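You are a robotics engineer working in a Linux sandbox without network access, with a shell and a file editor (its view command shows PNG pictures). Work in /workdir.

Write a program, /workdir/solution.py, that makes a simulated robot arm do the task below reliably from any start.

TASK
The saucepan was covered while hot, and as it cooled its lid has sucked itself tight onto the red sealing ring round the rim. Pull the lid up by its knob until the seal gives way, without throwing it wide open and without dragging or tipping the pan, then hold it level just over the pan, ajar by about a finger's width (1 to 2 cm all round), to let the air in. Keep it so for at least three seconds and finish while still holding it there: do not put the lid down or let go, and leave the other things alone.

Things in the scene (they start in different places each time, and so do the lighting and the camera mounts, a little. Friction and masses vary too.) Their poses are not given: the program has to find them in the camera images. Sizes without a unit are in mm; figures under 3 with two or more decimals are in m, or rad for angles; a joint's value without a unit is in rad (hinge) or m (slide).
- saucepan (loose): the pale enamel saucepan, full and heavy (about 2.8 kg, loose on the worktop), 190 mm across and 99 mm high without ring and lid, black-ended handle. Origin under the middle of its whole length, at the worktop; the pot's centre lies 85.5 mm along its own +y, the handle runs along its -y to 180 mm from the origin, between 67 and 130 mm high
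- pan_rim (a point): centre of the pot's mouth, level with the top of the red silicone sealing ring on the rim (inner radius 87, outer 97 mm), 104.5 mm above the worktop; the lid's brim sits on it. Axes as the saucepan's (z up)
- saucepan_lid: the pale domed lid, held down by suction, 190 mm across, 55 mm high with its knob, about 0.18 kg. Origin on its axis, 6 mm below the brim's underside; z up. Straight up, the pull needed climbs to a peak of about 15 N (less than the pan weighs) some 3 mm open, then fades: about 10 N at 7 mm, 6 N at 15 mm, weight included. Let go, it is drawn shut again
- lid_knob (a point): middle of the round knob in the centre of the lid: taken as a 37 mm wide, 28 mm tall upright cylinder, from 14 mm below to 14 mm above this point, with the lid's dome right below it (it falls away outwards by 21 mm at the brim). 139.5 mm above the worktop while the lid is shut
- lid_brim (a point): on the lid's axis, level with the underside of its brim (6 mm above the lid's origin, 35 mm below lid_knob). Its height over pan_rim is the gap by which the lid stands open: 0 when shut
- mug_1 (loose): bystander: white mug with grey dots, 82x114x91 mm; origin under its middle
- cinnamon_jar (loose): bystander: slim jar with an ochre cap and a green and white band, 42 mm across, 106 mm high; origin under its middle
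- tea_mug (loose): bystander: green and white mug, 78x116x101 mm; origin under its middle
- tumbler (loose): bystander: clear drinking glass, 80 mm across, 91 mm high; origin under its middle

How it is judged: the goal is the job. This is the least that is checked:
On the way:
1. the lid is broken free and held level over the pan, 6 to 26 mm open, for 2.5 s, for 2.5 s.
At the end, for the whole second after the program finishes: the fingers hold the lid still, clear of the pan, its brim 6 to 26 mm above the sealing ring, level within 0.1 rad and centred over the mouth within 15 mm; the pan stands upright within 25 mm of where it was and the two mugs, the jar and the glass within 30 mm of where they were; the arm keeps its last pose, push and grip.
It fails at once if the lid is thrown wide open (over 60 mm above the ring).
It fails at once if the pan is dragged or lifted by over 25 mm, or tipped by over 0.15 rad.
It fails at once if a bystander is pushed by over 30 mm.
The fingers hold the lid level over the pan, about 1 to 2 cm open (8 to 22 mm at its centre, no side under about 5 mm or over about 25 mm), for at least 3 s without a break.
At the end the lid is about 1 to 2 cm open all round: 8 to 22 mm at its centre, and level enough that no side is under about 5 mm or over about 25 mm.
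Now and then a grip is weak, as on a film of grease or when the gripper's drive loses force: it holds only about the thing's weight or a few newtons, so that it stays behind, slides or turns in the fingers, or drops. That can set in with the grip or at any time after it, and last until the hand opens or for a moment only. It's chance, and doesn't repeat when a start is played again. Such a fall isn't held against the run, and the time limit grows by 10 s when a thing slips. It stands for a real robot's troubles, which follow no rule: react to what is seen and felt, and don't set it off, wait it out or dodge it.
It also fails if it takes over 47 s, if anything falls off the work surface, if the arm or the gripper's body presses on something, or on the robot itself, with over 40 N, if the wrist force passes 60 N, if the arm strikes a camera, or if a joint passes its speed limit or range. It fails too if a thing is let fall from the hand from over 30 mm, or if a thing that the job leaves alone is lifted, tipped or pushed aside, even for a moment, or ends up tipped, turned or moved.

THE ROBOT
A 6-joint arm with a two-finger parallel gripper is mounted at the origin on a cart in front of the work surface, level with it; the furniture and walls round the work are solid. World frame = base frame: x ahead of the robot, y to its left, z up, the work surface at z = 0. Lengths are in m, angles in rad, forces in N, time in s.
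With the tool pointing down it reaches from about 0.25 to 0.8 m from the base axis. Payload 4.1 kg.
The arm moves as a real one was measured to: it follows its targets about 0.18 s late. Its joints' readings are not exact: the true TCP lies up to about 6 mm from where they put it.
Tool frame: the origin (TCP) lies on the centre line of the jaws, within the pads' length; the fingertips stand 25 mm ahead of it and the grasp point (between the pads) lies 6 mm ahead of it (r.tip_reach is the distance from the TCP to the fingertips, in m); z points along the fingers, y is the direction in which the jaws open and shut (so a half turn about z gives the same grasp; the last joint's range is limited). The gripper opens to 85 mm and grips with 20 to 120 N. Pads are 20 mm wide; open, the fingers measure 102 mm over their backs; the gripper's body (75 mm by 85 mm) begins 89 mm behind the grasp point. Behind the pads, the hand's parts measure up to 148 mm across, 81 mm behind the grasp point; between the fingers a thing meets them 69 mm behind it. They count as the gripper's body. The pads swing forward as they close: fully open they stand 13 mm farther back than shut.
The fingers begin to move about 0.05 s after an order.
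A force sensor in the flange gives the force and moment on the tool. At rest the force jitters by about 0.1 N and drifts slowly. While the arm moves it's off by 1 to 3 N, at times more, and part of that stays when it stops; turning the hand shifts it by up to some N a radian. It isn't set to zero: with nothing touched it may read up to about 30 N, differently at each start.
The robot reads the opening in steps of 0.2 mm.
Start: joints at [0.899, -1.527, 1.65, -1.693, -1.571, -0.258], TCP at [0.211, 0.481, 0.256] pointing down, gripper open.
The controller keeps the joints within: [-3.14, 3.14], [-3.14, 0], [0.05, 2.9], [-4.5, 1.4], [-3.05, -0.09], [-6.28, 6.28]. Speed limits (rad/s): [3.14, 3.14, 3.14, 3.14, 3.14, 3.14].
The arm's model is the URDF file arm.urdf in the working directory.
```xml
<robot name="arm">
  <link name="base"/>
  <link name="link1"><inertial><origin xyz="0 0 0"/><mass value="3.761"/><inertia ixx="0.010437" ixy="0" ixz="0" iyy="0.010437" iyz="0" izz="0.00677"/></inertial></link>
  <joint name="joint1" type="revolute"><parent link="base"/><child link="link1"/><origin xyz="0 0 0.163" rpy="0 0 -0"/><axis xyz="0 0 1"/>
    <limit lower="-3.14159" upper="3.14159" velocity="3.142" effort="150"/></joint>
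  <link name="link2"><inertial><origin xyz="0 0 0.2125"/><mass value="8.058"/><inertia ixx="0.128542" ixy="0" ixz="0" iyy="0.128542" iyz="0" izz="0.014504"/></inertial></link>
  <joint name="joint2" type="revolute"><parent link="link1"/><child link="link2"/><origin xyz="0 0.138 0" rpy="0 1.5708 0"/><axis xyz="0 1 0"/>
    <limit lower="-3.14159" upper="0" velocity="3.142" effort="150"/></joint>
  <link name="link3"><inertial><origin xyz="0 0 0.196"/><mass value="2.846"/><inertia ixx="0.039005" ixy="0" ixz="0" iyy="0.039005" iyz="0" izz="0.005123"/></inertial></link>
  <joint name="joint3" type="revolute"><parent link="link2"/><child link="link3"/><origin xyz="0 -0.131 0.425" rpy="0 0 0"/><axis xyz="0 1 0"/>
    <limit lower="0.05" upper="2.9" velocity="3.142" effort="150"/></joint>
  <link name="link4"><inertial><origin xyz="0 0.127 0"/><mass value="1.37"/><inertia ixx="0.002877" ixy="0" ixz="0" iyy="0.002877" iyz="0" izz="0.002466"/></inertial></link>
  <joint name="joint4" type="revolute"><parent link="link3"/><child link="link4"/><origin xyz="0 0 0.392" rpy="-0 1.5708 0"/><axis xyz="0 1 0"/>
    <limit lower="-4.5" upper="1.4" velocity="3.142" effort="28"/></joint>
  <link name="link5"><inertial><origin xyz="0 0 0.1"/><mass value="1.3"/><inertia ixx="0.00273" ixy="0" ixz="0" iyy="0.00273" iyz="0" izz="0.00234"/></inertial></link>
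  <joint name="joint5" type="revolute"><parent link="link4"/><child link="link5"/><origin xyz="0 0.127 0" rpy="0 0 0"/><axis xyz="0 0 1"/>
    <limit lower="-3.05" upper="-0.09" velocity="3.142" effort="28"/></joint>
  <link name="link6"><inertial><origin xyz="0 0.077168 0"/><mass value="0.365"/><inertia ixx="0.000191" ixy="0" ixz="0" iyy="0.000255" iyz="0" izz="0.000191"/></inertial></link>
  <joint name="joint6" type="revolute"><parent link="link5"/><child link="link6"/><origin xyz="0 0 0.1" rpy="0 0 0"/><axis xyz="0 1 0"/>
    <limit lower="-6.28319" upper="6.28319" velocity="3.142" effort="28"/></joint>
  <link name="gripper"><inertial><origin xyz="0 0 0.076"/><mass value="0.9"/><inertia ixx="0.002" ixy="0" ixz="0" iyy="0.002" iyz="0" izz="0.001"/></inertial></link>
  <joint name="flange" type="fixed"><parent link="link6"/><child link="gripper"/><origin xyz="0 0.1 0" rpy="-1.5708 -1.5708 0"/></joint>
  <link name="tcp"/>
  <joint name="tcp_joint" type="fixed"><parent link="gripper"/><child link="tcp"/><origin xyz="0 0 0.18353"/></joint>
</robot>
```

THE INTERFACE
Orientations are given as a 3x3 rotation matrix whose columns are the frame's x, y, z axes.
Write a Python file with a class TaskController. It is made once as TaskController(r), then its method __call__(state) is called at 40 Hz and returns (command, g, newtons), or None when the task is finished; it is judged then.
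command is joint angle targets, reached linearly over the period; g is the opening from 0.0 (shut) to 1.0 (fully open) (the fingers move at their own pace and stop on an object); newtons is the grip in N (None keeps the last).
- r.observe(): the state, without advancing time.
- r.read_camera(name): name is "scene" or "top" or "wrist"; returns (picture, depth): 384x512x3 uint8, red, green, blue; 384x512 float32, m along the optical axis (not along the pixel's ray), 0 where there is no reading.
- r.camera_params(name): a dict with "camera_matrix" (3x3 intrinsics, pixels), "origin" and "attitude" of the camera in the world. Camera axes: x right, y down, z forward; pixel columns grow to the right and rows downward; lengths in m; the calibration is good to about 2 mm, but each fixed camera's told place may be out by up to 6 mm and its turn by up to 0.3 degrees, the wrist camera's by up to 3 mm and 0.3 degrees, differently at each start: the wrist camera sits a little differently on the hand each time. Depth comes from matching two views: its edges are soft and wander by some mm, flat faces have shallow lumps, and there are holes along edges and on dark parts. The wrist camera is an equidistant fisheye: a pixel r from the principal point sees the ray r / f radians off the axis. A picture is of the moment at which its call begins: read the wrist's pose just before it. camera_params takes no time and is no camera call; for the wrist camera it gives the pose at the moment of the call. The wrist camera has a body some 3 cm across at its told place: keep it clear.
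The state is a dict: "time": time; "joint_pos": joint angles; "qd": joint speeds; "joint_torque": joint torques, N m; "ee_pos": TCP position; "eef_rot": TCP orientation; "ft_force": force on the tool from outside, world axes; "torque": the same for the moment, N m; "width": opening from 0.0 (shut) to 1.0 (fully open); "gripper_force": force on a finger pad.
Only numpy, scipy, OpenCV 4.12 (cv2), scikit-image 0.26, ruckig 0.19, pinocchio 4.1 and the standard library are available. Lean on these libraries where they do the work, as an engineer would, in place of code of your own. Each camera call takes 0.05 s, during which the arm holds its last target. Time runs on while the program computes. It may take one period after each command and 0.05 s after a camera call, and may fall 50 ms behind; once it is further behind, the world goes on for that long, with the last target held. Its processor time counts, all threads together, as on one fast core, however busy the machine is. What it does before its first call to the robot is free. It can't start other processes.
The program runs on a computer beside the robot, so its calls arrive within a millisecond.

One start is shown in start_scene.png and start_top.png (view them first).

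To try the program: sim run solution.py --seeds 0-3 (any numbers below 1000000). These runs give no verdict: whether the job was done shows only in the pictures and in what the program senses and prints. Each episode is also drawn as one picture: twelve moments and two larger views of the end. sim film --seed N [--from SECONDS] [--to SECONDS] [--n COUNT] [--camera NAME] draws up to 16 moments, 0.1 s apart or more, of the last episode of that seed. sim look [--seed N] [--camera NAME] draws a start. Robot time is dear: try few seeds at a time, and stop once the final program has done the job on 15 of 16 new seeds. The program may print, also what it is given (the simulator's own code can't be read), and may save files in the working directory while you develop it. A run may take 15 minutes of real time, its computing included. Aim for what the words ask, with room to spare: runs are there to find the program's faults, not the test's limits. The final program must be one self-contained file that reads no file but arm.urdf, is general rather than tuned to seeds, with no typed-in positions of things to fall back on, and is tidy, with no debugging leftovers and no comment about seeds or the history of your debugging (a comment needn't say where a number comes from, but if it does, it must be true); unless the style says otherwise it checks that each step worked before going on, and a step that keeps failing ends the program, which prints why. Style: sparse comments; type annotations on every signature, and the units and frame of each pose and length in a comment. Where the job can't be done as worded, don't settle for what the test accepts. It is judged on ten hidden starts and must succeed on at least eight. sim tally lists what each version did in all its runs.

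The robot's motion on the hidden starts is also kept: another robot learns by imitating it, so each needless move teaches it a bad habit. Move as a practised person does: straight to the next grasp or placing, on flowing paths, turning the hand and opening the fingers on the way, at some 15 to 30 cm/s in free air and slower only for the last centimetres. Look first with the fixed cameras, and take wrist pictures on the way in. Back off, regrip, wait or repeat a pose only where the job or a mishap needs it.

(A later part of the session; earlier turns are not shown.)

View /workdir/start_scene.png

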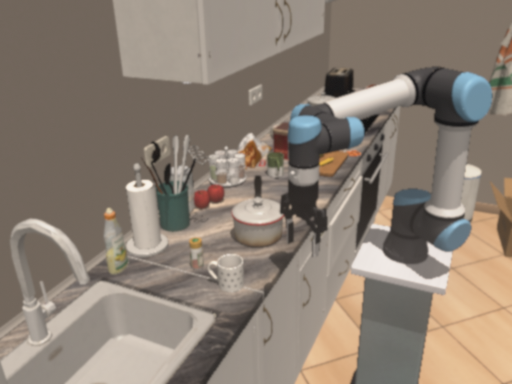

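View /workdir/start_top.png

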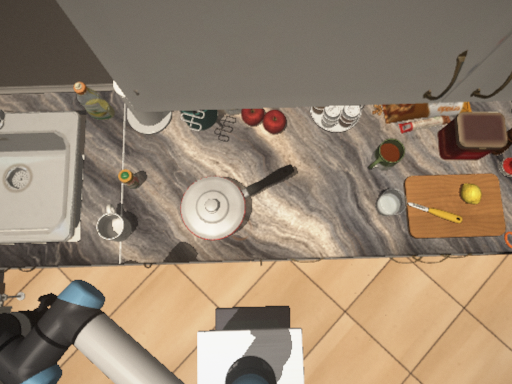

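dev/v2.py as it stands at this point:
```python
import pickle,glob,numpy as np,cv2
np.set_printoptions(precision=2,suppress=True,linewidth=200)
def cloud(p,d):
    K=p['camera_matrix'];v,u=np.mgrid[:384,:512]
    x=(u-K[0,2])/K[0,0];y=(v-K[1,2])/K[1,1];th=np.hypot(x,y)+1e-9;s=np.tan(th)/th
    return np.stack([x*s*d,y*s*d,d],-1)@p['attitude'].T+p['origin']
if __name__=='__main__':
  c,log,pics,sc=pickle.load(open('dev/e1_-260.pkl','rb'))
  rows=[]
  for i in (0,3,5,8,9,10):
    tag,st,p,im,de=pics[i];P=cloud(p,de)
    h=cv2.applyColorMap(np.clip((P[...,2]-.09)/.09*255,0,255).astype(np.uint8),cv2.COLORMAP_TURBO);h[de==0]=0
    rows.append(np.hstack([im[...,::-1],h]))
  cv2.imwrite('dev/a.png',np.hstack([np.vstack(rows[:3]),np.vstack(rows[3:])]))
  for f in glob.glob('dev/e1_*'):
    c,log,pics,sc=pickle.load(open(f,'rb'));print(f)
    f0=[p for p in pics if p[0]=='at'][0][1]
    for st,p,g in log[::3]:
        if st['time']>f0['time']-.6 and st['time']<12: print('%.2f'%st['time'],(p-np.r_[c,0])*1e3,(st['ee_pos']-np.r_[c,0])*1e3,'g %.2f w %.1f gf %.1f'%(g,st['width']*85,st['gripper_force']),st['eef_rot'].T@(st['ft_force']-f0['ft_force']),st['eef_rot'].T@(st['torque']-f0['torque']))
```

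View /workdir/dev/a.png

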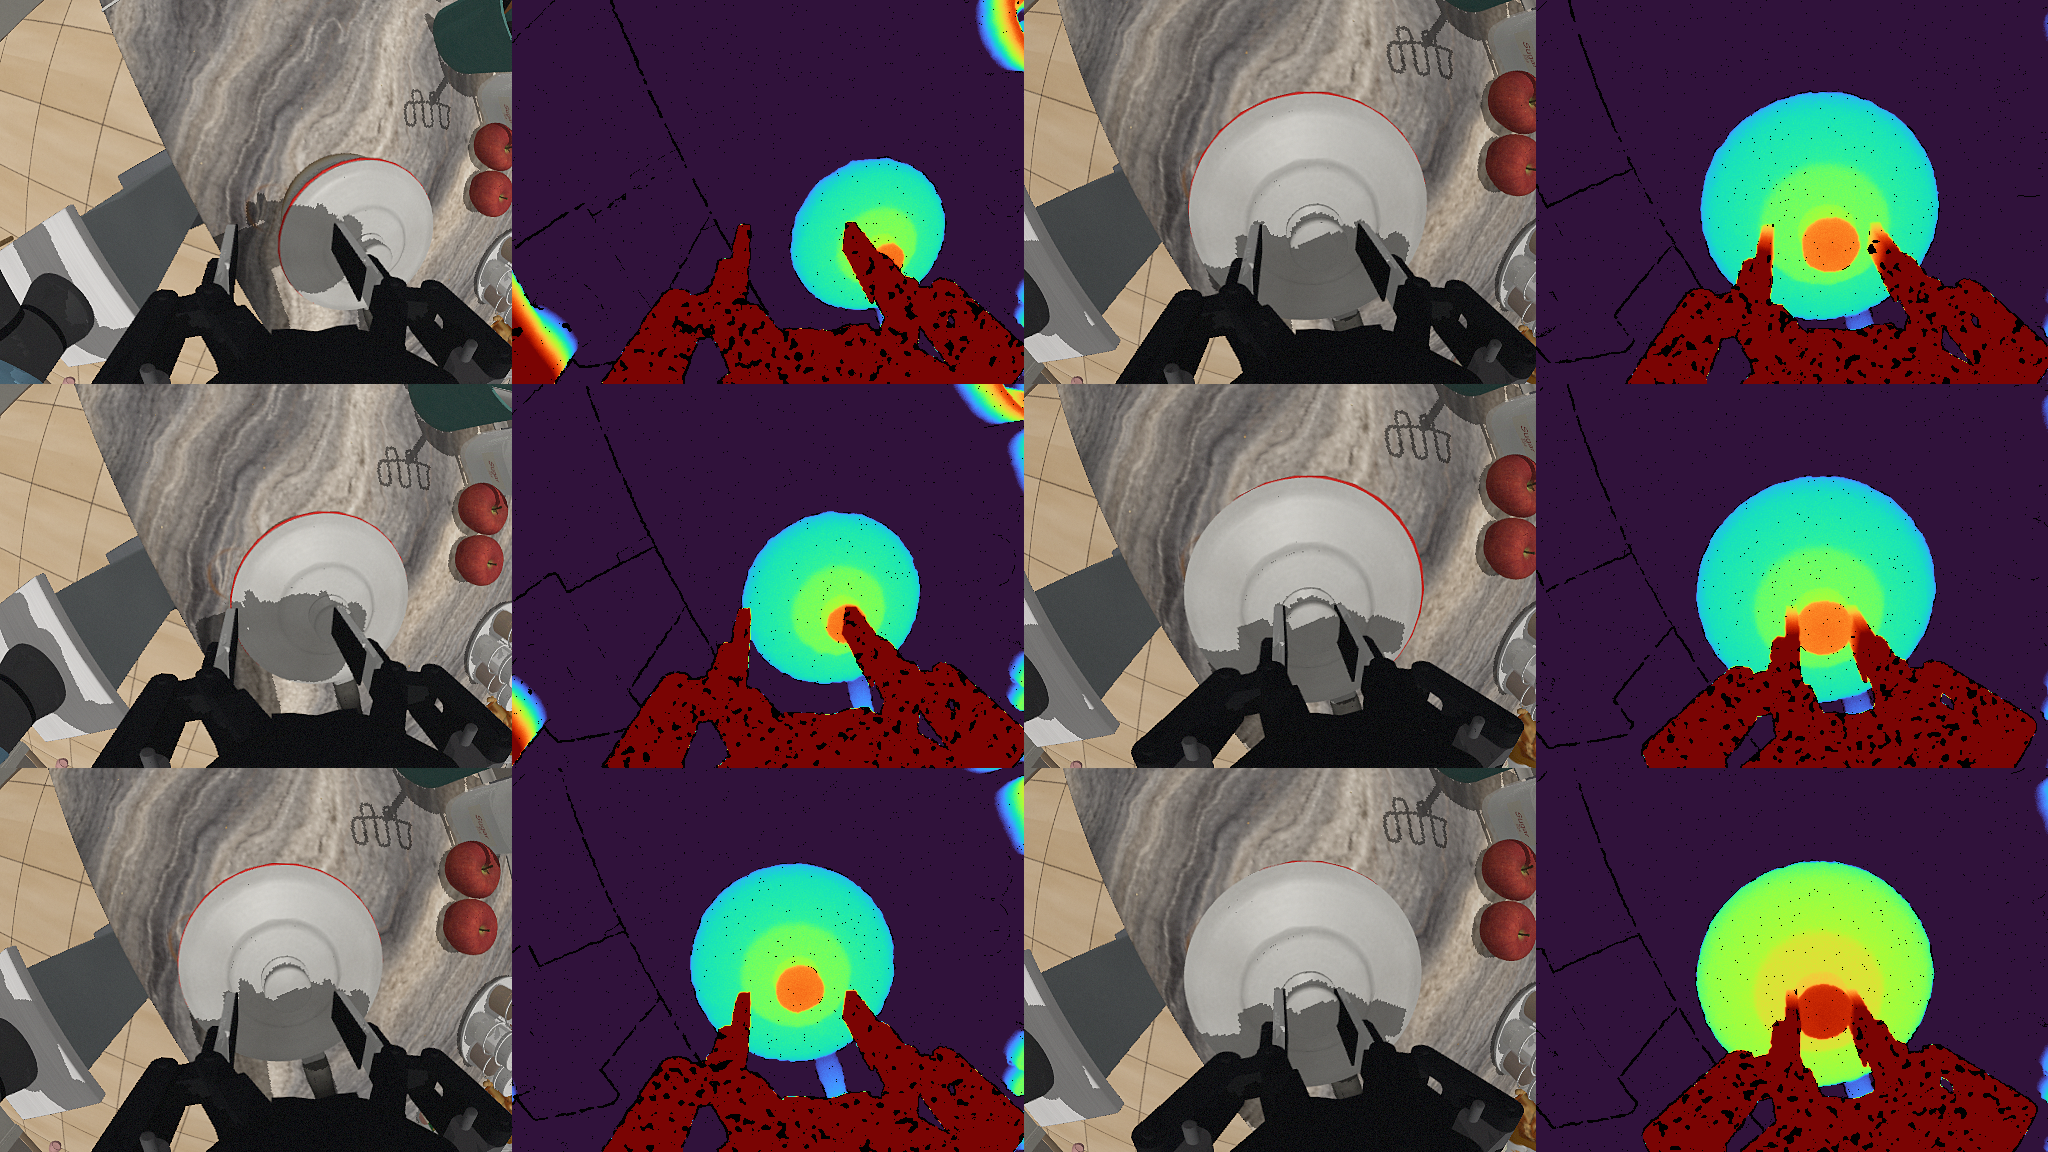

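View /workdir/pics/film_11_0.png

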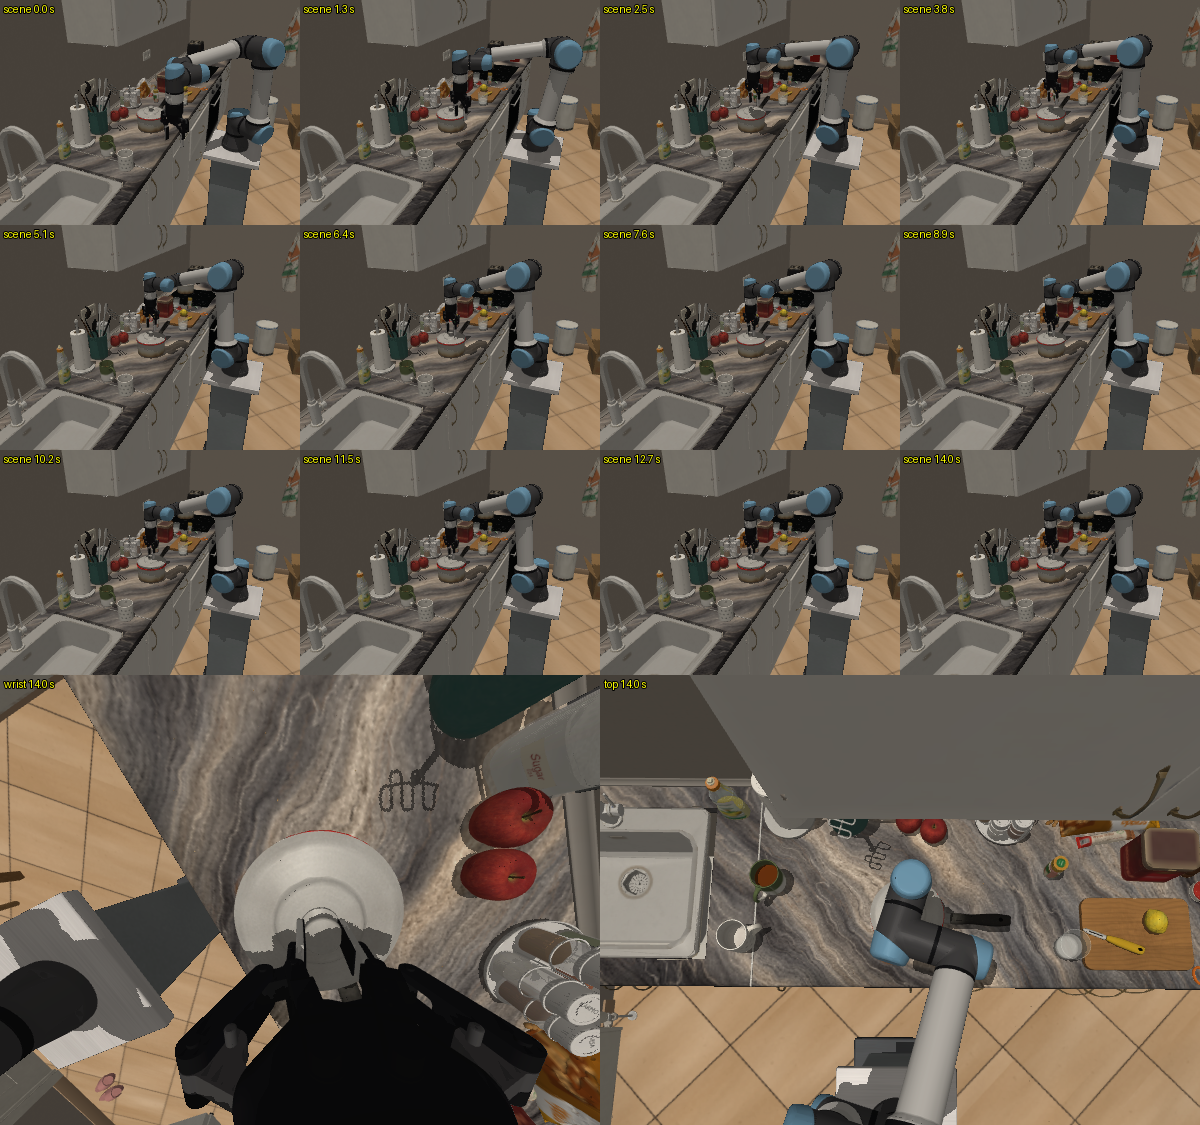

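```bash
cd /workdir; cat > dev/fit.py <<'E'
import pickle,glob,numpy as np,cv2,time,sys
sys.path.insert(0,'dev')
from v2 import cloud
from scipy.optimize import least_squares
np.set_printoptions(precision=1,suppress=True,linewidth=200)
k3=np.ones((3,3),np.uint8)
def outline(P,de,p,c,zb):
    hi=cv2.dilate(((de>0)&(P[...,2]>zb+.05)).astype(np.uint8),np.ones((11,11),np.uint8))>0
    ok=(de>0)&~hi
    lid=ok&(P[...,2]>zb-.012);bg=ok&~lid
    e=lid&(cv2.dilate(bg.astype(np.uint8),k3)>0)
    v=P[e]-p['origin'];xy=p['origin'][:2]+v[:,:2]*((zb-p['origin'][2])/v[:,2:])
    xy=xy[abs(np.linalg.norm(xy-c,axis=1)-.095)<.025]
    s=least_squares(lambda a:np.linalg.norm(xy-a[:2],axis=1)-a[2],np.r_[c,.095],loss='cauchy',f_scale=.001)
    return s.x,len(xy),ok
ims=[]
for f in sorted(glob.glob('dev/e1_*')):
    c,log,pics,sc=pickle.load(open(f,'rb'));print(f)
    for tag,st,p,im,de in pics:
        P=cloud(p,de)
        zb=.11
        r=np.linalg.norm(P[...,:2]-c,axis=-1);m=(r>.06)&(r<.08)&(P[...,2]>.09)&(P[...,2]<.15)&(de>0)
        zb=np.median(P[m][:,2])-.007
        a,n,ok=outline(P,de,p,c,zb)
        r=np.linalg.norm(P[...,:2]-a[:2],axis=-1)
        kn=(r<.025)&(abs(P[...,2]-zb-.043)<.004)&(de>0)
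        T=(np.r_[a[:2],zb]-st['ee_pos'])@st['eef_rot']
        tb=(abs(P[...,2])<.015)&(r<.2)&(de>0)
        print(tag,(a-np.r_[c,0])*1e3,n,'zb %.1f table %.1f'%(zb*1e3,np.median(P[tb][:,2])*1e3),'knob',(P[kn].mean(0)-np.r_[c,0])*1e3,kn.sum(),'tool',T*1e3)
        if tag=='at':
            print(np.array([np.median(P[(r>x)&(r<x+.004)&(de>0)&(P[...,2]<(.16 if x<.02 else .135))&(P[...,2]>.09)][:,2]) for x in np.arange(0,.096,.004)])*1e3)
    tag,st,p,im,de=pics[1];Q=(cloud(p,de)[de>0]-st['ee_pos'])@st['eef_rot']
    Q=Q[(Q[:,2]<.04)&(Q[:,2]>-.07)&(abs(Q[:,1])<.07)&(abs(Q[:,0])<.04)]
    I=np.zeros((440+320,560,3),np.uint8);I[:,280]=80;I[280]=80;I[600]=80
    I[((Q[:,2]+.07)*4000).astype(int),((Q[:,1]+.07)*4000).astype(int)]=255
    Q=Q[Q[:,2]>-.015]
    I[440+((Q[:,0]+.04)*4000).astype(int),((Q[:,1]+.07)*4000).astype(int)]=255
    ims.append(np.vstack([I,cv2.resize(im[200:330,200:410,::-1],(560,347))]))
cv2.imwrite('dev/a.png',np.hstack(ims))
E
python dev/fit.py
```

View /workdir/dev/a.png

```text
dev/e1_-174.pkl
mv [ 4.4 -0.4 94.1] 426 zb 112.5 table 3.7 knob [ 10.8   4.1 156.2] 345 tool [-59.9  99.8 127.7]
still [ 3.9 -1.  94.1] 429 zb 112.5 table 3.7 knob [ 10.8   4.7 156.3] 342 tool [-57.6  95.2 127.5]
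mv [ 3.9 -1.8 93.9] 480 zb 112.1 table 3.4 knob [  0.2   1.7 155.1] 238 tool [-34.8  58.5 115.8]
still [ 3.9 -2.2 93.9] 498 zb 112.1 table 3.3 knob [ -3.7   2.2 155.6] 463 tool [-29.6  50.1 113. ]
mv [ 3.6 -3.4 93.8] 534 zb 111.7 table 3.0 knob [  3.2  -2.4 155.6] 1520 tool [-7.3 13.3 93. ]
still [ 3.6 -3.6 93.7] 563 zb 111.7 table 3.0 knob [  3.   -2.5 155.6] 1669 tool [-1.9  4.9 88.4]
mv [ 3.3 -3.9 93.9] 626 zb 111.6 table 2.9 knob [  2.8  -2.4 155.4] 1937 tool [-2.2  4.6 68.1]
still [ 3.2 -3.7 93.9] 616 zb 111.7 table 2.9 knob [  3.   -2.3 155.5] 2011 tool [-2.   4.4 63.4]
at [ 3.3 -3.5 93.9] 585 zb 111.6 table 2.8 knob [  2.8  -2.1 155.5] 2329 tool [-1.8  4.4 45.5]
[156.9 156.5 156.  155.2 144.7 128.2 127.9 127.7 127.5 127.3 127.  124.9 121.3 120.5 120.1 119.6 119.2 118.8 118.3 117.9 117.1 115.5 113.1 110.4]
grip [ 1.6 -2.7 94.1] 611 zb 111.5 table 2.7 knob [  0.7  -0.9 155.4] 2370 tool [-1.7  1.5 46.7]
up [-1.1 -2.1 93.2] 584 zb 124.7 table 3.0 knob [ -0.3  -0.3 168.6] 2391 tool [-2.3  0.2 46.8]
end [-1.1 -2.1 93.2] 540 zb 124.7 table 3.0 knob [ -0.5  -0.1 168.5] 2391 tool [-2.3  0.2 46.8]
dev/e1_-260.pkl
mv [ 3.8  1.5 93.5] 426 zb 114.9 table 6.9 knob [ 11.5   5.5 158.3] 320 tool [-58.5  98.7 125.2]
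still [ 3.6  1.6 93.2] 448 zb 114.9 table 7.0 knob [ 11.5   6.1 158.2] 317 tool [-55.4  93.8 125.1]
mv [ 3.6 -0.4 93.5] 497 zb 114.6 table 6.7 knob [  0.1   3.5 157.4] 255 tool [-33.6  57.7 113.2]
still [ 3.4 -0.7 93.4] 513 zb 114.6 table 6.7 knob [ -3.6   3.1 157.9] 481 tool [-28.4  49.1 110.4]
mv [ 3.5 -2.  93.2] 637 zb 114.3 table 6.3 knob [  3.4  -0.9 157.9] 1547 tool [-6.  12.6 90.4]
still [ 3.5 -2.5 93.3] 594 zb 114.3 table 6.3 knob [  3.3  -1.4 157.9] 1669 tool [-0.9  4.3 85.8]
mv [ 3.4 -2.4 93.4] 632 zb 114.1 table 6.1 knob [  3.4  -1.  157.7] 1963 tool [-0.9  4.1 65.6]
still [ 3.4 -2.5 93.4] 625 zb 114.1 table 6.1 knob [  3.5  -1.  157.7] 2026 tool [-0.9  4.1 60.9]
at [ 3.4 -2.1 93.3] 588 zb 114.0 table 5.9 knob [  3.4  -0.9 157.6] 2375 tool [-0.6  3.9 43.1]
[158.9 158.6 158.1 157.2 145.8 130.4 130.1 130.  129.8 129.6 129.2 126.8 123.5 122.8 122.4 121.9 121.5 121.1 120.6 120.1 119.3 117.6 115.3 112.1]
grip [ 1.8 -1.6 93.6] 572 zb 113.9 table 5.8 knob [  1.5   0.4 157.5] 2432 tool [-0.6  1.2 44.3]
up [-0.7 -0.9 92.7] 529 zb 127.1 table 6.1 knob [  0.1   1.  170.8] 2451 tool [-1.   0.1 44.4]
end [-0.8 -0.8 92.7] 516 zb 127.1 table 6.1 knob [  0.2   1.1 170.8] 2432 tool [-1.  -0.1 44.4]
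dev/e1_1670.pkl
mv [ 8.3 -1.5 94. ] 474 zb 113.2 table 5.2 knob [ 13.4   0.3 157.1] 497 tool [-57.7 102.5 127. ]
still [ 8.2 -1.5 93.9] 446 zb 113.2 table 5.2 knob [ 13.4   1.2 157. ] 464 tool [-56.3  99.2 126.8]
mv [ 8.1 -3.3 93.9] 483 zb 113.0 table 5.0 knob [ 18.4   0.1 156.7] 275 tool [-34.5  63.  114.8]
still [ 8.1 -3.6 93.7] 496 zb 112.9 table 5.0 knob [  8.6   1.2 156.3] 343 tool [-29.2  54.5 112.1]
mv [ 7.8 -4.8 93.6] 516 zb 112.8 table 4.8 knob [  7.3  -4.  156.7] 1528 tool [-6.9 17.7 91.9]
still [ 7.7 -5.  93.6] 551 zb 112.8 table 4.8 knob [  7.4  -4.4 156.7] 1642 tool [-1.5  9.1 87.3]
mv [ 7.8 -4.8 93.4] 533 zb 112.7 table 4.6 knob [  7.3  -4.2 156.6] 1949 tool [-1.3  9.1 67. ]
still [ 7.8 -5.  93.6] 528 zb 112.8 table 4.7 knob [  7.5  -4.3 156.6] 2046 tool [-1.4  9.2 62.3]
at [ 7.7 -4.8 93.6] 622 zb 112.7 table 4.6 knob [  8.4  -4.1 156.5] 2463 tool [-1.3  9.  44.4]
[157.9 157.5 157.  156.2 145.7 129.2 129.  128.8 128.6 128.4 128.  125.8 122.4 121.7 121.2 120.8 120.3 119.9 119.5 119.  118.2 116.5 114.3 111.3]
grip [-0.3 -1.2 93.7] 492 zb 112.5 table 4.4 knob [ -1.2   0.4 156.3] 2448 tool [-1.4 -1.3 46.1]
up [-3.7 -0.8 93.1] 507 zb 125.2 table 4.8 knob [ -2.8   1.  169. ] 2421 tool [-2.1 -2.7 46.3]
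end [-3.7 -0.8 93. ] 546 zb 125.2 table 4.8 knob [ -2.8   1.  169. ] 2436 tool [-2.  -2.7 46.3]
```

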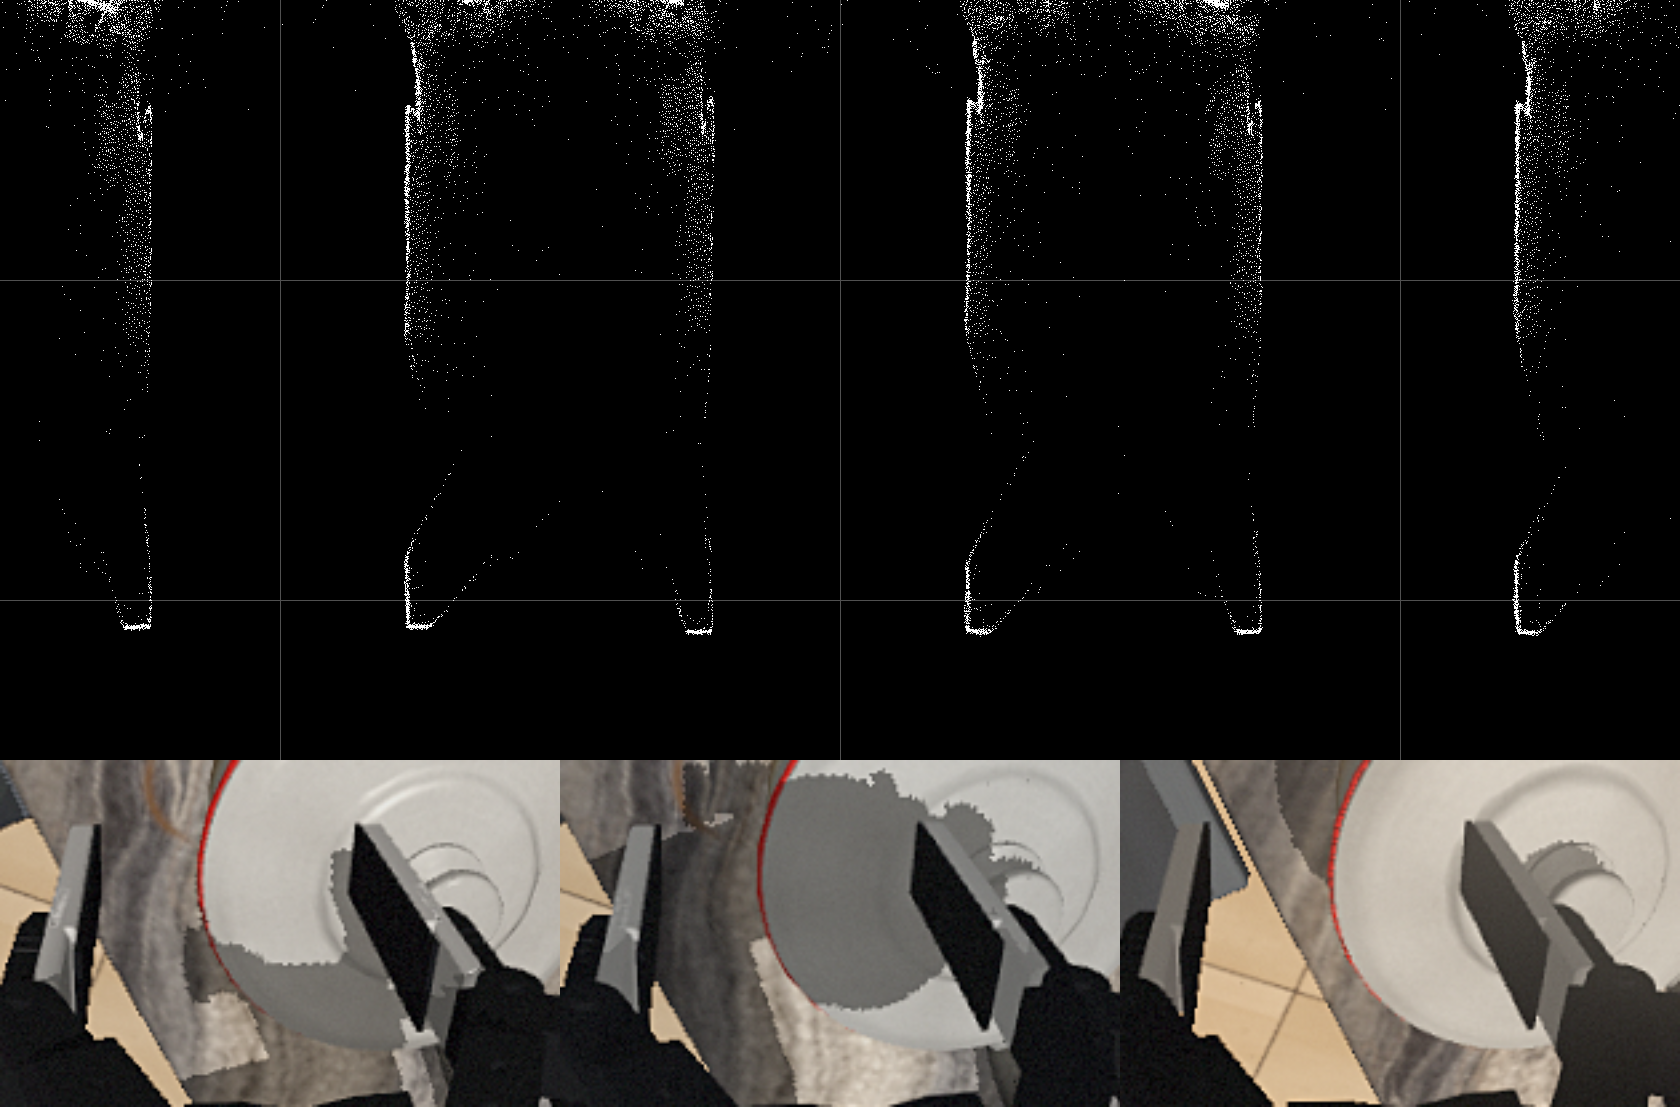

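```bash
cd /workdir; cat > solution.py <<'E'
"""Pull a saucepan's stuck lid free by its knob and hold it ajar.

Lengths are in m, angles in rad, forces in N and times in s. Positions and
orientations are in the world (base) frame unless a comment names another.
"""
from collections.abc import Generator
from dataclasses import dataclass
from typing import Any

import cv2
import numpy as np
import pinocchio as pin

Command = tuple[np.ndarray, float, float]  # joint targets (rad), opening (0..1), grip (N)
Steps = Generator[Command, None, Any]

PERIOD = 0.025  # s
UP = np.array([0.0, 0.0, 1.0])

RIM_HEIGHT = 0.1045  # m, top of the sealing ring over the worktop
LID_RADIUS = 0.095  # m
KNOB_TOP = 0.049  # m over the brim's underside
# The dome as the wrist camera measures it: m from the axis, m over the brim's underside.
DOME_RADII = np.array([0.0, 22, 42, 45, 49, 53, 78, 82, 86, 90, 94, 130]) / 1000
DOME_HEIGHTS = np.array([21.5, 20.7, 19.5, 18.4, 14.4, 13.1, 10.4, 9.6, 8.0, 5.6, 2.9, -22]) / 1000

STROKE = 0.085  # m, the gripper's full opening
READY_OPENING = 0.068  # m
GRIPPED_WIDTHS = (0.028, 0.041)  # m, readings that fit the knob
GRIP_FORCE = 60.0  # N
GRASP_HEIGHT = 0.049  # m, TCP over the brim's underside: the fingertips just clear the dome
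MAX_SLIDE = 0.008  # m that the knob may slide down the pads before it is gripped anew

TRAVEL_SPEED = 0.28  # m/s
DESCENT = 0.045  # m, upright end of the approach
LOOK_DISTANCES = (0.15, 0.055)  # m, TCP to grasp, at which wrist pictures are taken
PULL_SPEED = 0.025  # m/s at most
MAX_PULL = 24.0  # N, under the pan's weight
MAX_PUSH = 12.0  # N on the way in

GAP = 0.015  # m, brim over ring
GAP_TOLERANCE = 0.003  # m
TILT_TOLERANCE = 0.025  # rad
CENTRE_TOLERANCE = 0.006  # m
MAX_TILT = 0.12  # rad; a lid tipped further is set down and gripped anew
HOLD_TIME = 3.5  # s
MAX_ATTEMPTS = 5
MAX_CORRECTIONS = 4


class TaskFailed(Exception):
    """A step failed for good."""


@dataclass
class Lid:
    brim: np.ndarray  # m, world: on the lid's axis, level with the brim's underside
    slope: np.ndarray  # dz/dx and dz/dy of the brim's plane, world


def pixel_rays(matrix: np.ndarray, shape: tuple[int, int], fisheye: bool) -> np.ndarray:
    """Each pixel's ray in the camera frame, scaled to unit depth."""
    rows, cols = np.indices(shape)
    x, y = (cols - matrix[0, 2]) / matrix[0, 0], (rows - matrix[1, 2]) / matrix[1, 1]
    if fisheye:
        angle = np.maximum(np.hypot(x, y), 1e-9)
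        x, y = x * np.tan(angle) / angle, y * np.tan(angle) / angle
    return np.stack([x, y, np.ones(shape)], axis=-1).astype(np.float32)


def find_lid(points: np.ndarray) -> Lid | None:
    """Find the shut lid as a lone disc at its height in an overhead cloud (m, world)."""
    cell, reach = 0.004, 0.8  # m
    points = points[(points[:, 0] > 0) & (points[:, 0] < reach) & (np.abs(points[:, 1]) < reach)]
    worktop = points[np.abs(points[:, 2]) < 0.03, 2]
    if len(worktop) < 500:
        return None
    height = points[:, 2] - np.median(worktop) - RIM_HEIGHT
    raised = points[(height > -0.012) & (height < KNOB_TOP + 0.012), :2]
    corner = np.array([0.0, -reach])
    grid = np.zeros((int(reach / cell) + 1, int(2 * reach / cell) + 1), np.float32)
    grid[tuple(((raised - corner) / cell).astype(int).T)] = 1

    radius = np.hypot(*(np.indices((63, 63)) - 31)) * cell
    disc = radius < LID_RADIUS
    surround = ~disc & (radius < LID_RADIUS + 0.03)
    score = cv2.filter2D(grid, -1, disc / disc.sum() - surround / surround.sum())
    if score.max() < 0.55:
        return None
    centre = corner + (np.array(np.unravel_index(score.argmax(), score.shape)) + 0.5) * cell
    for _ in range(4):
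        centre = raised[np.linalg.norm(raised - centre, axis=1) < LID_RADIUS + 0.006].mean(axis=0)
    return Lid(np.append(centre, RIM_HEIGHT), np.zeros(2))


def fit_lid(points: np.ndarray, guess: Lid) -> Lid | None:
    """Fit the dome to a close-up cloud (m, world), starting from a guess within about 25 mm."""
    points = points[(points[:, 2] > RIM_HEIGHT - 0.012) & (points[:, 2] < RIM_HEIGHT + 0.075)]
    radius = np.linalg.norm(points[:, :2] - guess.brim[:2], axis=1)
    band = points[(radius > 0.05) & (radius < 0.08), 2]
    if len(band) < 200:
        return None
    points = points[radius < DOME_RADII[-1]]
    points = points[::max(1, len(points) // 3000)].astype(float)
    brim = np.append(guess.brim[:2], np.median(band) - np.interp(0.065, DOME_RADII, DOME_HEIGHTS))
    slope = np.zeros(2)

    for scale in np.geomspace(0.006, 0.0008, 16):
        offset = points - brim
        height = offset[:, 2] - offset[:, :2] @ slope
        flat = offset[:, :2] + np.outer(height, slope)
        radius = np.maximum(np.linalg.norm(flat, axis=1), 1e-6)
        inner, dome, outer = (np.interp(radius + step, DOME_RADII, DOME_HEIGHTS)
                              for step in (-0.002, 0.0, 0.002))
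        error = height - dome
        used = (radius > 0.026) & (height > -0.001 - 2 * (scale - 0.0008))
        weight = used / (1 + (error / scale) ** 2) ** 2
        gradient = flat * ((outer - inner) / 0.004 / radius)[:, None]
        jacobian = np.column_stack([-gradient, np.ones(len(flat)), offset[:, :2]])
        weighted = jacobian.T * weight
        step = np.linalg.lstsq(weighted @ jacobian, weighted @ error, rcond=None)[0]
        brim, slope = brim + step[:3], slope + step[3:]

    matched = np.abs(error[used & (radius < LID_RADIUS)]) < 0.002
    if matched.sum() < 400 or matched.mean() < 0.7 or np.linalg.norm(brim[:2] - guess.brim[:2]) > 0.035:
        return None
    return Lid(brim, slope)


def jaw_midline(points: np.ndarray, opening: float) -> float | None:
    """Where the wrist camera sees the middle of the open jaws: m along y, from a tool-frame cloud."""
    x, y, z = points.T
    faces = y[(np.abs(x) < 0.012) & (z > -0.035) & (z < -0.005) & (np.abs(np.abs(y) - opening / 2) < 0.009)]
    left, right = -faces[faces < 0], faces[faces > 0]
    if min(len(left), len(right)) < 30:
        return None
    left, right = np.percentile(left, 10), np.percentile(right, 10)
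    return float(right - left) / 2 if abs(left + right - opening) < 0.003 else None


def ease(share: float) -> float:
    """Minimum-jerk progress from 0 to 1."""
    share = min(max(share, 0.0), 1.0)
    return share ** 3 * (10 - 15 * share + 6 * share ** 2)


def plan_approach(start: np.ndarray, goal: np.ndarray) -> tuple[np.ndarray, np.ndarray]:
    """Times (s) and TCP positions (m, world) of a straight run that bends into an upright descent."""
    above = goal + DESCENT * UP
    high = np.append(goal[:2], max(above[2] + 0.02, min(start[2], above[2] + 0.04)))
    run = start - high
    bend = high + run * min(1.0, 0.12 / max(np.linalg.norm(run), 1e-6))
    u = np.linspace(0, 1, 80, endpoint=False)[:, None]
    low = above - 0.015 * UP
    path = np.vstack([start + u * (bend - start),
                      (1 - u) ** 2 * bend + 2 * u * (1 - u) * high + u ** 2 * low,
                      low + u * (goal - low), goal])
    steps = np.linalg.norm(np.diff(path, axis=0), axis=1)
    gone = np.cumsum(steps) - steps / 2
    left = steps.sum() - gone
    speed = np.minimum(np.sqrt(2 * np.minimum(0.7 * gone, 0.2 * left)) + 1e-4, TRAVEL_SPEED)
    return np.append(0.0, np.cumsum(steps / speed)), path


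class TaskController:
    def __init__(self, r: Any) -> None:
        self.model = pin.buildModelFromUrdf("arm.urdf")
        self.data = self.model.createData()
        self.tcp = self.model.getFrameId("tcp")
        self.robot = r
        self.rays = {name: pixel_rays(r.camera_params(name)["camera_matrix"], (384, 512), name == "wrist")
                     for name in ("top", "wrist")}
        self.state = r.observe()
        self.joints = np.array(self.state["joint_pos"])
        self.position = np.array(self.state["ee_pos"])  # m, commanded TCP, world
        self.upright = np.array(self.state["eef_rot"])  # the knob is round, so the hand need not turn
        self.lean = np.zeros(3)  # rad, commanded rotation vector from upright, world
        self.opening = self.state["width"] * STROKE  # m, commanded
        self.midline = 0.0  # m along the tool's y: the wrist camera's sideways error
        self.unloaded = np.array(self.state["ft_force"])  # N, world: the reading with nothing touched
        self.steps = self.run()

    def __call__(self, state: dict[str, Any]) -> Command | None:
        self.state = state
        try:
            return next(self.steps, None)
        except TaskFailed as reason:
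            print(f"Stopped: {reason}")
            return None

    def run(self) -> Steps:
        shut = yield from self.locate()
        shut = yield from self.approach(shut)
        for _ in range(MAX_ATTEMPTS):
            trouble = (yield from self.grip()) or (yield from self.pull(shut)) or (yield from self.hold(shut))
            if trouble is None:
                return
            print(f"{self.state['time']:.1f} s: {trouble}; gripping anew")
            shut = yield from self.reseat(shut)
        raise TaskFailed(f"the lid could not be held ajar in {MAX_ATTEMPTS} attempts")

    # Sensing

    def cloud(self, camera: str) -> np.ndarray:
        """Depth readings as points (m, world); also brings the state up to the picture's moment."""
        self.state = self.robot.observe()
        pose = self.robot.camera_params(camera)
        depth = self.robot.read_camera(camera)[1]
        points = (self.rays[camera] * depth[..., None]).reshape(-1, 3).compress(depth.ravel() > 0, axis=0)
        return points @ pose["attitude"].T.astype(np.float32) + pose["origin"].astype(np.float32)

    def sight(self, guess: Lid) -> Lid | None:
        """One wrist picture of the lid; open jaws in it recalibrate the camera sideways."""
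        points = self.cloud("wrist")
        tcp, axes, width = self.state["ee_pos"], self.state["eef_rot"], self.state["width"] * STROKE
        if abs(width - READY_OPENING) < 0.001:
            pads = points[np.abs(points[:, 2] - tcp[2]) < 0.04]
            midline = jaw_midline((pads - tcp) @ axes, width)
            if midline is not None:
                self.midline = midline
        lid = fit_lid(points, guess)
        return lid and Lid(lid.brim - self.midline * axes[:, 1], lid.slope)

    def insist_on_sight(self, guess: Lid) -> Steps:
        for _ in range(4):
            lid = self.sight(guess)
            if lid is not None:
                return lid
            yield from self.wait(0.1)
        raise TaskFailed("the wrist camera cannot make out the lid")

    def load(self) -> np.ndarray:
        """Force on the tool (N, world)."""
        return self.state["ft_force"] - self.unloaded

    def has_knob(self) -> bool:
        width = self.state["width"] * STROKE
        return GRIPPED_WIDTHS[0] < width < GRIPPED_WIDTHS[1] and self.state["gripper_force"] > GRIP_FORCE / 2

    # Moving

    def command(self) -> Command:
        """Solve the joints for the commanded pose, from the last solution."""
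        rotation = pin.exp3(self.lean) @ self.upright
        for _ in range(3):
            jacobian = pin.computeFrameJacobian(self.model, self.data, self.joints, self.tcp,
                                                pin.LOCAL_WORLD_ALIGNED)
            pose = pin.updateFramePlacement(self.model, self.data, self.tcp)
            error = np.append(self.position - pose.translation, pin.log3(rotation @ pose.rotation.T))
            self.joints = self.joints + np.linalg.solve(jacobian, error)
        return self.joints, self.opening / STROKE, GRIP_FORCE

    def wait(self, duration: float) -> Steps:
        for _ in range(round(duration / PERIOD)):
            yield self.command()

    def settle(self) -> Steps:
        """Let the lagging arm come nearly to rest."""
        for _ in range(round(0.6 / PERIOD)):
            last = self.state["ee_pos"]
            yield self.command()
            near = np.linalg.norm(self.state["ee_pos"] - self.position) < 0.003
            if near and np.linalg.norm(self.state["ee_pos"] - last) < 0.005 * PERIOD:
                return

    def move(self, goal: np.ndarray, lean: np.ndarray, speed: float) -> Steps:
        """Ease the TCP to goal (m, world) and lean (rad, world), at up to speed (m/s)."""
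        start, start_lean = self.position, self.lean
        duration = max(0.4, 1.875 * np.linalg.norm(goal - start) / speed, 8 * np.linalg.norm(lean - start_lean))
        count = round(duration / PERIOD)
        for tick in range(1, count + 1):
            share = ease(tick / count)
            self.position = start + share * (goal - start)
            self.lean = start_lean + share * (lean - start_lean)
            yield self.command()
            if self.load()[2] < -MAX_PULL:
                yield from self.back_off(start)
                raise TaskFailed("the lid resists with nearly the pan's weight")
            if self.load()[2] > 1.5 * MAX_PUSH and goal[2] < start[2]:
                self.position = np.array(self.state["ee_pos"])
                break
        yield from self.settle()

    def back_off(self, goal: np.ndarray) -> Steps:
        """Take the load off at once by moving the TCP to a nearby goal (m, world)."""
        for self.position in np.linspace(self.state["ee_pos"], goal, 10):
            yield self.command()
        yield from self.settle()

    # The job

    def locate(self) -> Steps:
        for _ in range(3):
            lid = find_lid(self.cloud("top")[::2] if False else self.cloud("top"))
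            if lid is not None:
                return lid
            yield from self.wait(0.1)
        raise TaskFailed("the top camera cannot find the lid")
E
cat > dev/t1.py <<'E'
import sys,pickle,glob,time,numpy as np
sys.path[:0]=['.','dev']
import solution as S
np.set_printoptions(precision=1,suppress=True,linewidth=200)
def cl(p,de,fish):
    R=S.pixel_rays(p['camera_matrix'],(384,512),fish)
    return (R*de[...,None])[de>0]@p['attitude'].T.astype('f4')+p['origin'].astype('f4')
for f in sorted(glob.glob('dev/cap_*.pkl')):
    p,im,de=pickle.load(open(f,'rb'))['top'];P=cl(p,de,False);t=time.process_time();l=S.find_lid(P);print(l.brim*1e3,time.process_time()-t)
rng=np.random.default_rng(0)
for f in sorted(glob.glob('dev/e1_*')):
    c,log,pics,sc=pickle.load(open(f,'rb'));print(f)
    for tag,st,p,im,de in pics:
        P=cl(p,de,True);t=time.process_time();l=S.fit_lid(P,S.Lid(np.r_[c,.1045],np.zeros(2)));t=time.process_time()-t
        sp=[S.fit_lid(P,S.Lid(l.brim+.025*np.array([np.cos(a),np.sin(a),0]),np.zeros(2))) for a in np.arange(8)*.785]
        mid=S.jaw_midline((P-st['ee_pos'])@st['eef_rot'],st['width']*.085)
        print(tag,(l.brim-np.r_[c,0])*1e3,'slope',l.slope*1e3,'tool',(l.brim-st['ee_pos'])@st['eef_rot']*1e3,'mid',mid and round(mid*1e3,2),'t %.3f'%t,[None if s is None else round(float(np.linalg.norm(s.brim-l.brim))*1e3,1) for s in sp])
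E
OMP_NUM_THREADS=1 python dev/t1.py
```

```text
[490.8 166.9 104.5] 0.03228379299999995
[546.2 -25.  104.5] 0.016690451999999967
[500.2 -42.3 104.5] 0.015097313999999973
[533.1 -16.5 104.5] 0.013871083999999978
[533.  128.2 104.5] 0.014964756999999995
[541.3  44.7 104.5] 0.016098005999999998
[522.6  -7.4 104.5] 0.015444640999999981
[533.6 154.2 104.5] 0.016005019000000065
dev/e1_-174.pkl
mv [  4.8  -3.2 108.7] slope [ 8.8 -5. ] tool [-62.3 101.3 131.4] mid -0.41 t 0.013 [0.0, 0.0, 0.2, 0.1, 0.2, 0.0, 0.0, 0.0]
still [  4.7  -3.3 108.7] slope [ 9.2 -4.4] tool [-59.4  96.8 131.3] mid -0.42 t 0.014 [0.1, 0.1, 0.0, 0.1, 0.1, 0.1, 0.1, 0.1]
mv [  4.   -3.5 108.3] slope [ 9.4 -5.9] tool [-36.4  59.3 119.6] mid -0.44 t 0.009 [0.1, 0.1, 0.1, 0.1, 0.1, 0.0, 0.0, 0.1]
still [  3.9  -3.6 108.2] slope [ 9.3 -6.1] tool [-30.9  50.6 116.8] mid -0.41 t 0.008 [0.0, 0.0, 0.0, 0.0, 0.0, 0.0, 0.0, 0.0]
mv [  3.4  -4.3 107.7] slope [ 7.9 -5.5] tool [-8.3 13.5 97. ] mid -0.39 t 0.009 [0.0, 0.0, 0.1, 0.1, 0.0, 0.0, 0.0, 0.0]
still [  3.2  -4.6 107.7] slope [ 8.5 -5.4] tool [-2.9  4.8 92.3] mid -0.42 t 0.009 [0.0, 0.0, 0.0, 0.0, 0.0, 0.0, 0.2, 0.0]
mv [  2.8  -4.3 107.6] slope [ 9.3 -5.9] tool [-2.8  4.3 72.1] mid -0.45 t 0.008 [0.1, 0.0, 0.0, 0.2, 0.0, 0.1, 0.0, 0.0]
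still [  2.9  -4.3 107.7] slope [ 8.4 -5.7] tool [-2.8  4.4 67.3] mid -0.47 t 0.009 [0.0, 0.0, 0.0, 0.1, 0.0, 0.0, 0.0, 0.0]
at [  3.   -4.3 107.7] slope [ 8.8 -5.5] tool [-2.7  4.5 49.4] mid -0.44 t 0.009 [0.0, 0.0, 0.0, 0.1, 0.0, 0.0, 0.0, 0.0]
grip [ -0.1  -2.7 107.5] slope [ 7.9 -7.1] tool [-2.4 -0.1 50.6] mid -0.37 t 0.009 [0.0, 0.0, 0.0, 0.1, 0.0, 0.0, 0.0, 0.0]
up [ -1.4  -2.2 120.7] slope [ 3.5 -4.4] tool [-2.6  0.  50.7] mid -0.4 t 0.009 [0.1, 0.0, 0.0, 0.1, 0.0, 0.0, 0.0, 0.0]
end [ -1.5  -2.1 120.7] slope [ 3.4 -4.7] tool [-2.5 -0.1 50.8] mid -0.43 t 0.008 [0.0, 0.1, 0.0, 0.0, 0.1, 0.0, 0.0, 0.0]
dev/e1_-260.pkl
mv [  4.7  -1.2 110.8] slope [ 2.9 -2. ] tool [-60.5 100.6 129.3] mid -0.13 t 0.008 [0.0, 0.0, 0.0, 0.1, 0.1, 0.0, 0.0, 0.0]
still [  4.4  -1.4 110.9] slope [ 3. -2.] tool [-57.8  95.8 129.1] mid -0.06 t 0.008 [0.0, 0.0, 0.0, 0.0, 0.1, 0.0, 0.0, 0.0]
mv [  3.8  -2.3 110.6] slope [ 3.5 -3.1] tool [-35.3  58.6 117.3] mid -0.19 t 0.011 [0.0, 0.0, 0.0, 0.1, 0.0, 0.1, 0.1, 0.1]
still [  3.6  -2.3 110.6] slope [ 3.5 -3.3] tool [-29.9  49.9 114.4] mid -0.06 t 0.014 [0.1, 0.0, 0.0, 0.1, 0.0, 0.1, 0.1, 0.0]
mv [  3.2  -3.3 110.2] slope [ 3.4 -2.8] tool [-7.4 12.9 94.5] mid -0.1 t 0.014 [0.0, 0.0, 0.0, 0.0, 0.0, 0.0, 0.0, 0.0]
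still [  3.1  -3.3 110.2] slope [ 2.6 -4.5] tool [-1.8  4.2 89.8] mid -0.14 t 0.014 [0.1, 0.1, 0.1, 0.1, 0.0, 0.0, 0.0, 0.0]
mv [  3.   -3.4 110. ] slope [ 2.6 -3.5] tool [-1.9  4.1 69.7] mid -0.2 t 0.014 [0.0, 0.0, 0.0, 0.1, 0.0, 0.0, 0.0, 0.0]
still [  3.   -3.2 110. ] slope [ 3. -4.] tool [-1.7  4.  65. ] mid -0.06 t 0.010 [0.0, 0.0, 0.0, 0.1, 0.0, 0.0, 0.0, 0.1]
at [  3.   -3.2 109.9] slope [ 3.8 -3.2] tool [-1.7  4.  47.1] mid -0.14 t 0.009 [0.0, 0.0, 0.0, 0.1, 0.0, 0.0, 0.0, 0.0]
grip [  0.2  -1.7 109.8] slope [ 2.8 -5.6] tool [-1.4 -0.3 48.3] mid -0.24 t 0.009 [0.0, 0.0, 0.0, 0.1, 0.0, 0.0, 0.0, 0.0]
up [ -1.1  -1.1 123. ] slope [-2.  -2.9] tool [-1.4 -0.2 48.5] mid -0.23 t 0.009 [0.1, 0.0, 0.0, 0.1, 0.1, 0.0, 0.0, 0.0]
end [ -1.1  -1.3 123. ] slope [-1.8 -2.7] tool [-1.6 -0.2 48.5] mid -0.09 t 0.009 [0.1, 0.0, 0.1, 0.1, 0.2, 0.0, 0.0, 0.0]
dev/e1_1670.pkl
mv [  8.8  -4.3 109.4] slope [ 6.7 -0.2] tool [-59.9 104.1 130.7] mid -2.81 t 0.007 [0.0, 0.0, 0.1, 0.1, 0.2, 0.0, 0.0, 0.0]
still [  8.5  -4.2 109.5] slope [ 7.1 -1.4] tool [-58.7 100.7 130.6] mid -2.86 t 0.007 [0.0, 0.0, 0.1, 0.2, 0.2, 0.0, 0.0, 0.0]
mv [  8.3  -4.8 109.3] slope [ 6.1 -3.3] tool [-35.8  63.8 118.5] mid -2.79 t 0.008 [0.1, 0.0, 0.0, 0.0, 0.1, 0.1, 0.1, 0.1]
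still [  8.1  -5.3 109.2] slope [ 6. -2.] tool [-30.8  55.2 115.8] mid -2.78 t 0.008 [0.0, 0.0, 0.0, 0.1, 0.0, 0.0, 0.0, 0.0]
mv [  7.4  -5.8 108.9] slope [ 6.4 -3.5] tool [-8.  17.8 95.8] mid -2.86 t 0.012 [0.0, 0.1, 0.0, 0.2, 0.0, 0.0, 0.0, 0.0]
still [  7.5  -6.2 108.9] slope [ 6.1 -3.3] tool [-2.7  9.4 91.2] mid -2.81 t 0.015 [0.0, 0.0, 0.0, 0.0, 0.0, 0.0, 0.0, 0.0]
mv [  7.5  -5.9 108.7] slope [ 5.1 -3.6] tool [-2.4  9.3 71. ] mid -2.73 t 0.014 [0.1, 0.0, 0.0, 0.1, 0.0, 0.1, 0.1, 0.0]
still [  7.3  -6.1 108.8] slope [ 6.5 -2.8] tool [-2.7  9.1 66.2] mid -2.84 t 0.015 [0.0, 0.1, 0.0, 0.0, 0.0, 0.0, 0.0, 0.0]
at [  7.2  -5.8 108.8] slope [ 7. -4.] tool [-2.5  8.9 48.3] mid -2.8 t 0.008 [0.1, 0.0, 0.0, 0.3, 0.1, 0.1, 0.0, 0.0]
grip [ -1.9  -1.9 108.5] slope [ 4.9 -3. ] tool [-2.6 -2.5 50.1] mid -3.12 t 0.008 [0.0, 0.1, 0.1, 0.1, 0.1, 0.0, 0.0, 0.0]
up [ -4.   -1.3 121.2] slope [-1.8 -2.6] tool [-2.6 -2.7 50.3] mid -2.9 t 0.009 [0.1, 0.0, 0.1, 0.0, 0.1, 0.0, 0.1, 0.1]
end [ -4.   -1.2 121.1] slope [-2.  -1.4] tool [-2.6 -2.8 50.4] mid -2.92 t 0.008 [0.0, 0.0, 0.0, 0.1, 0.1, 0.0, 0.0, 0.1]
```

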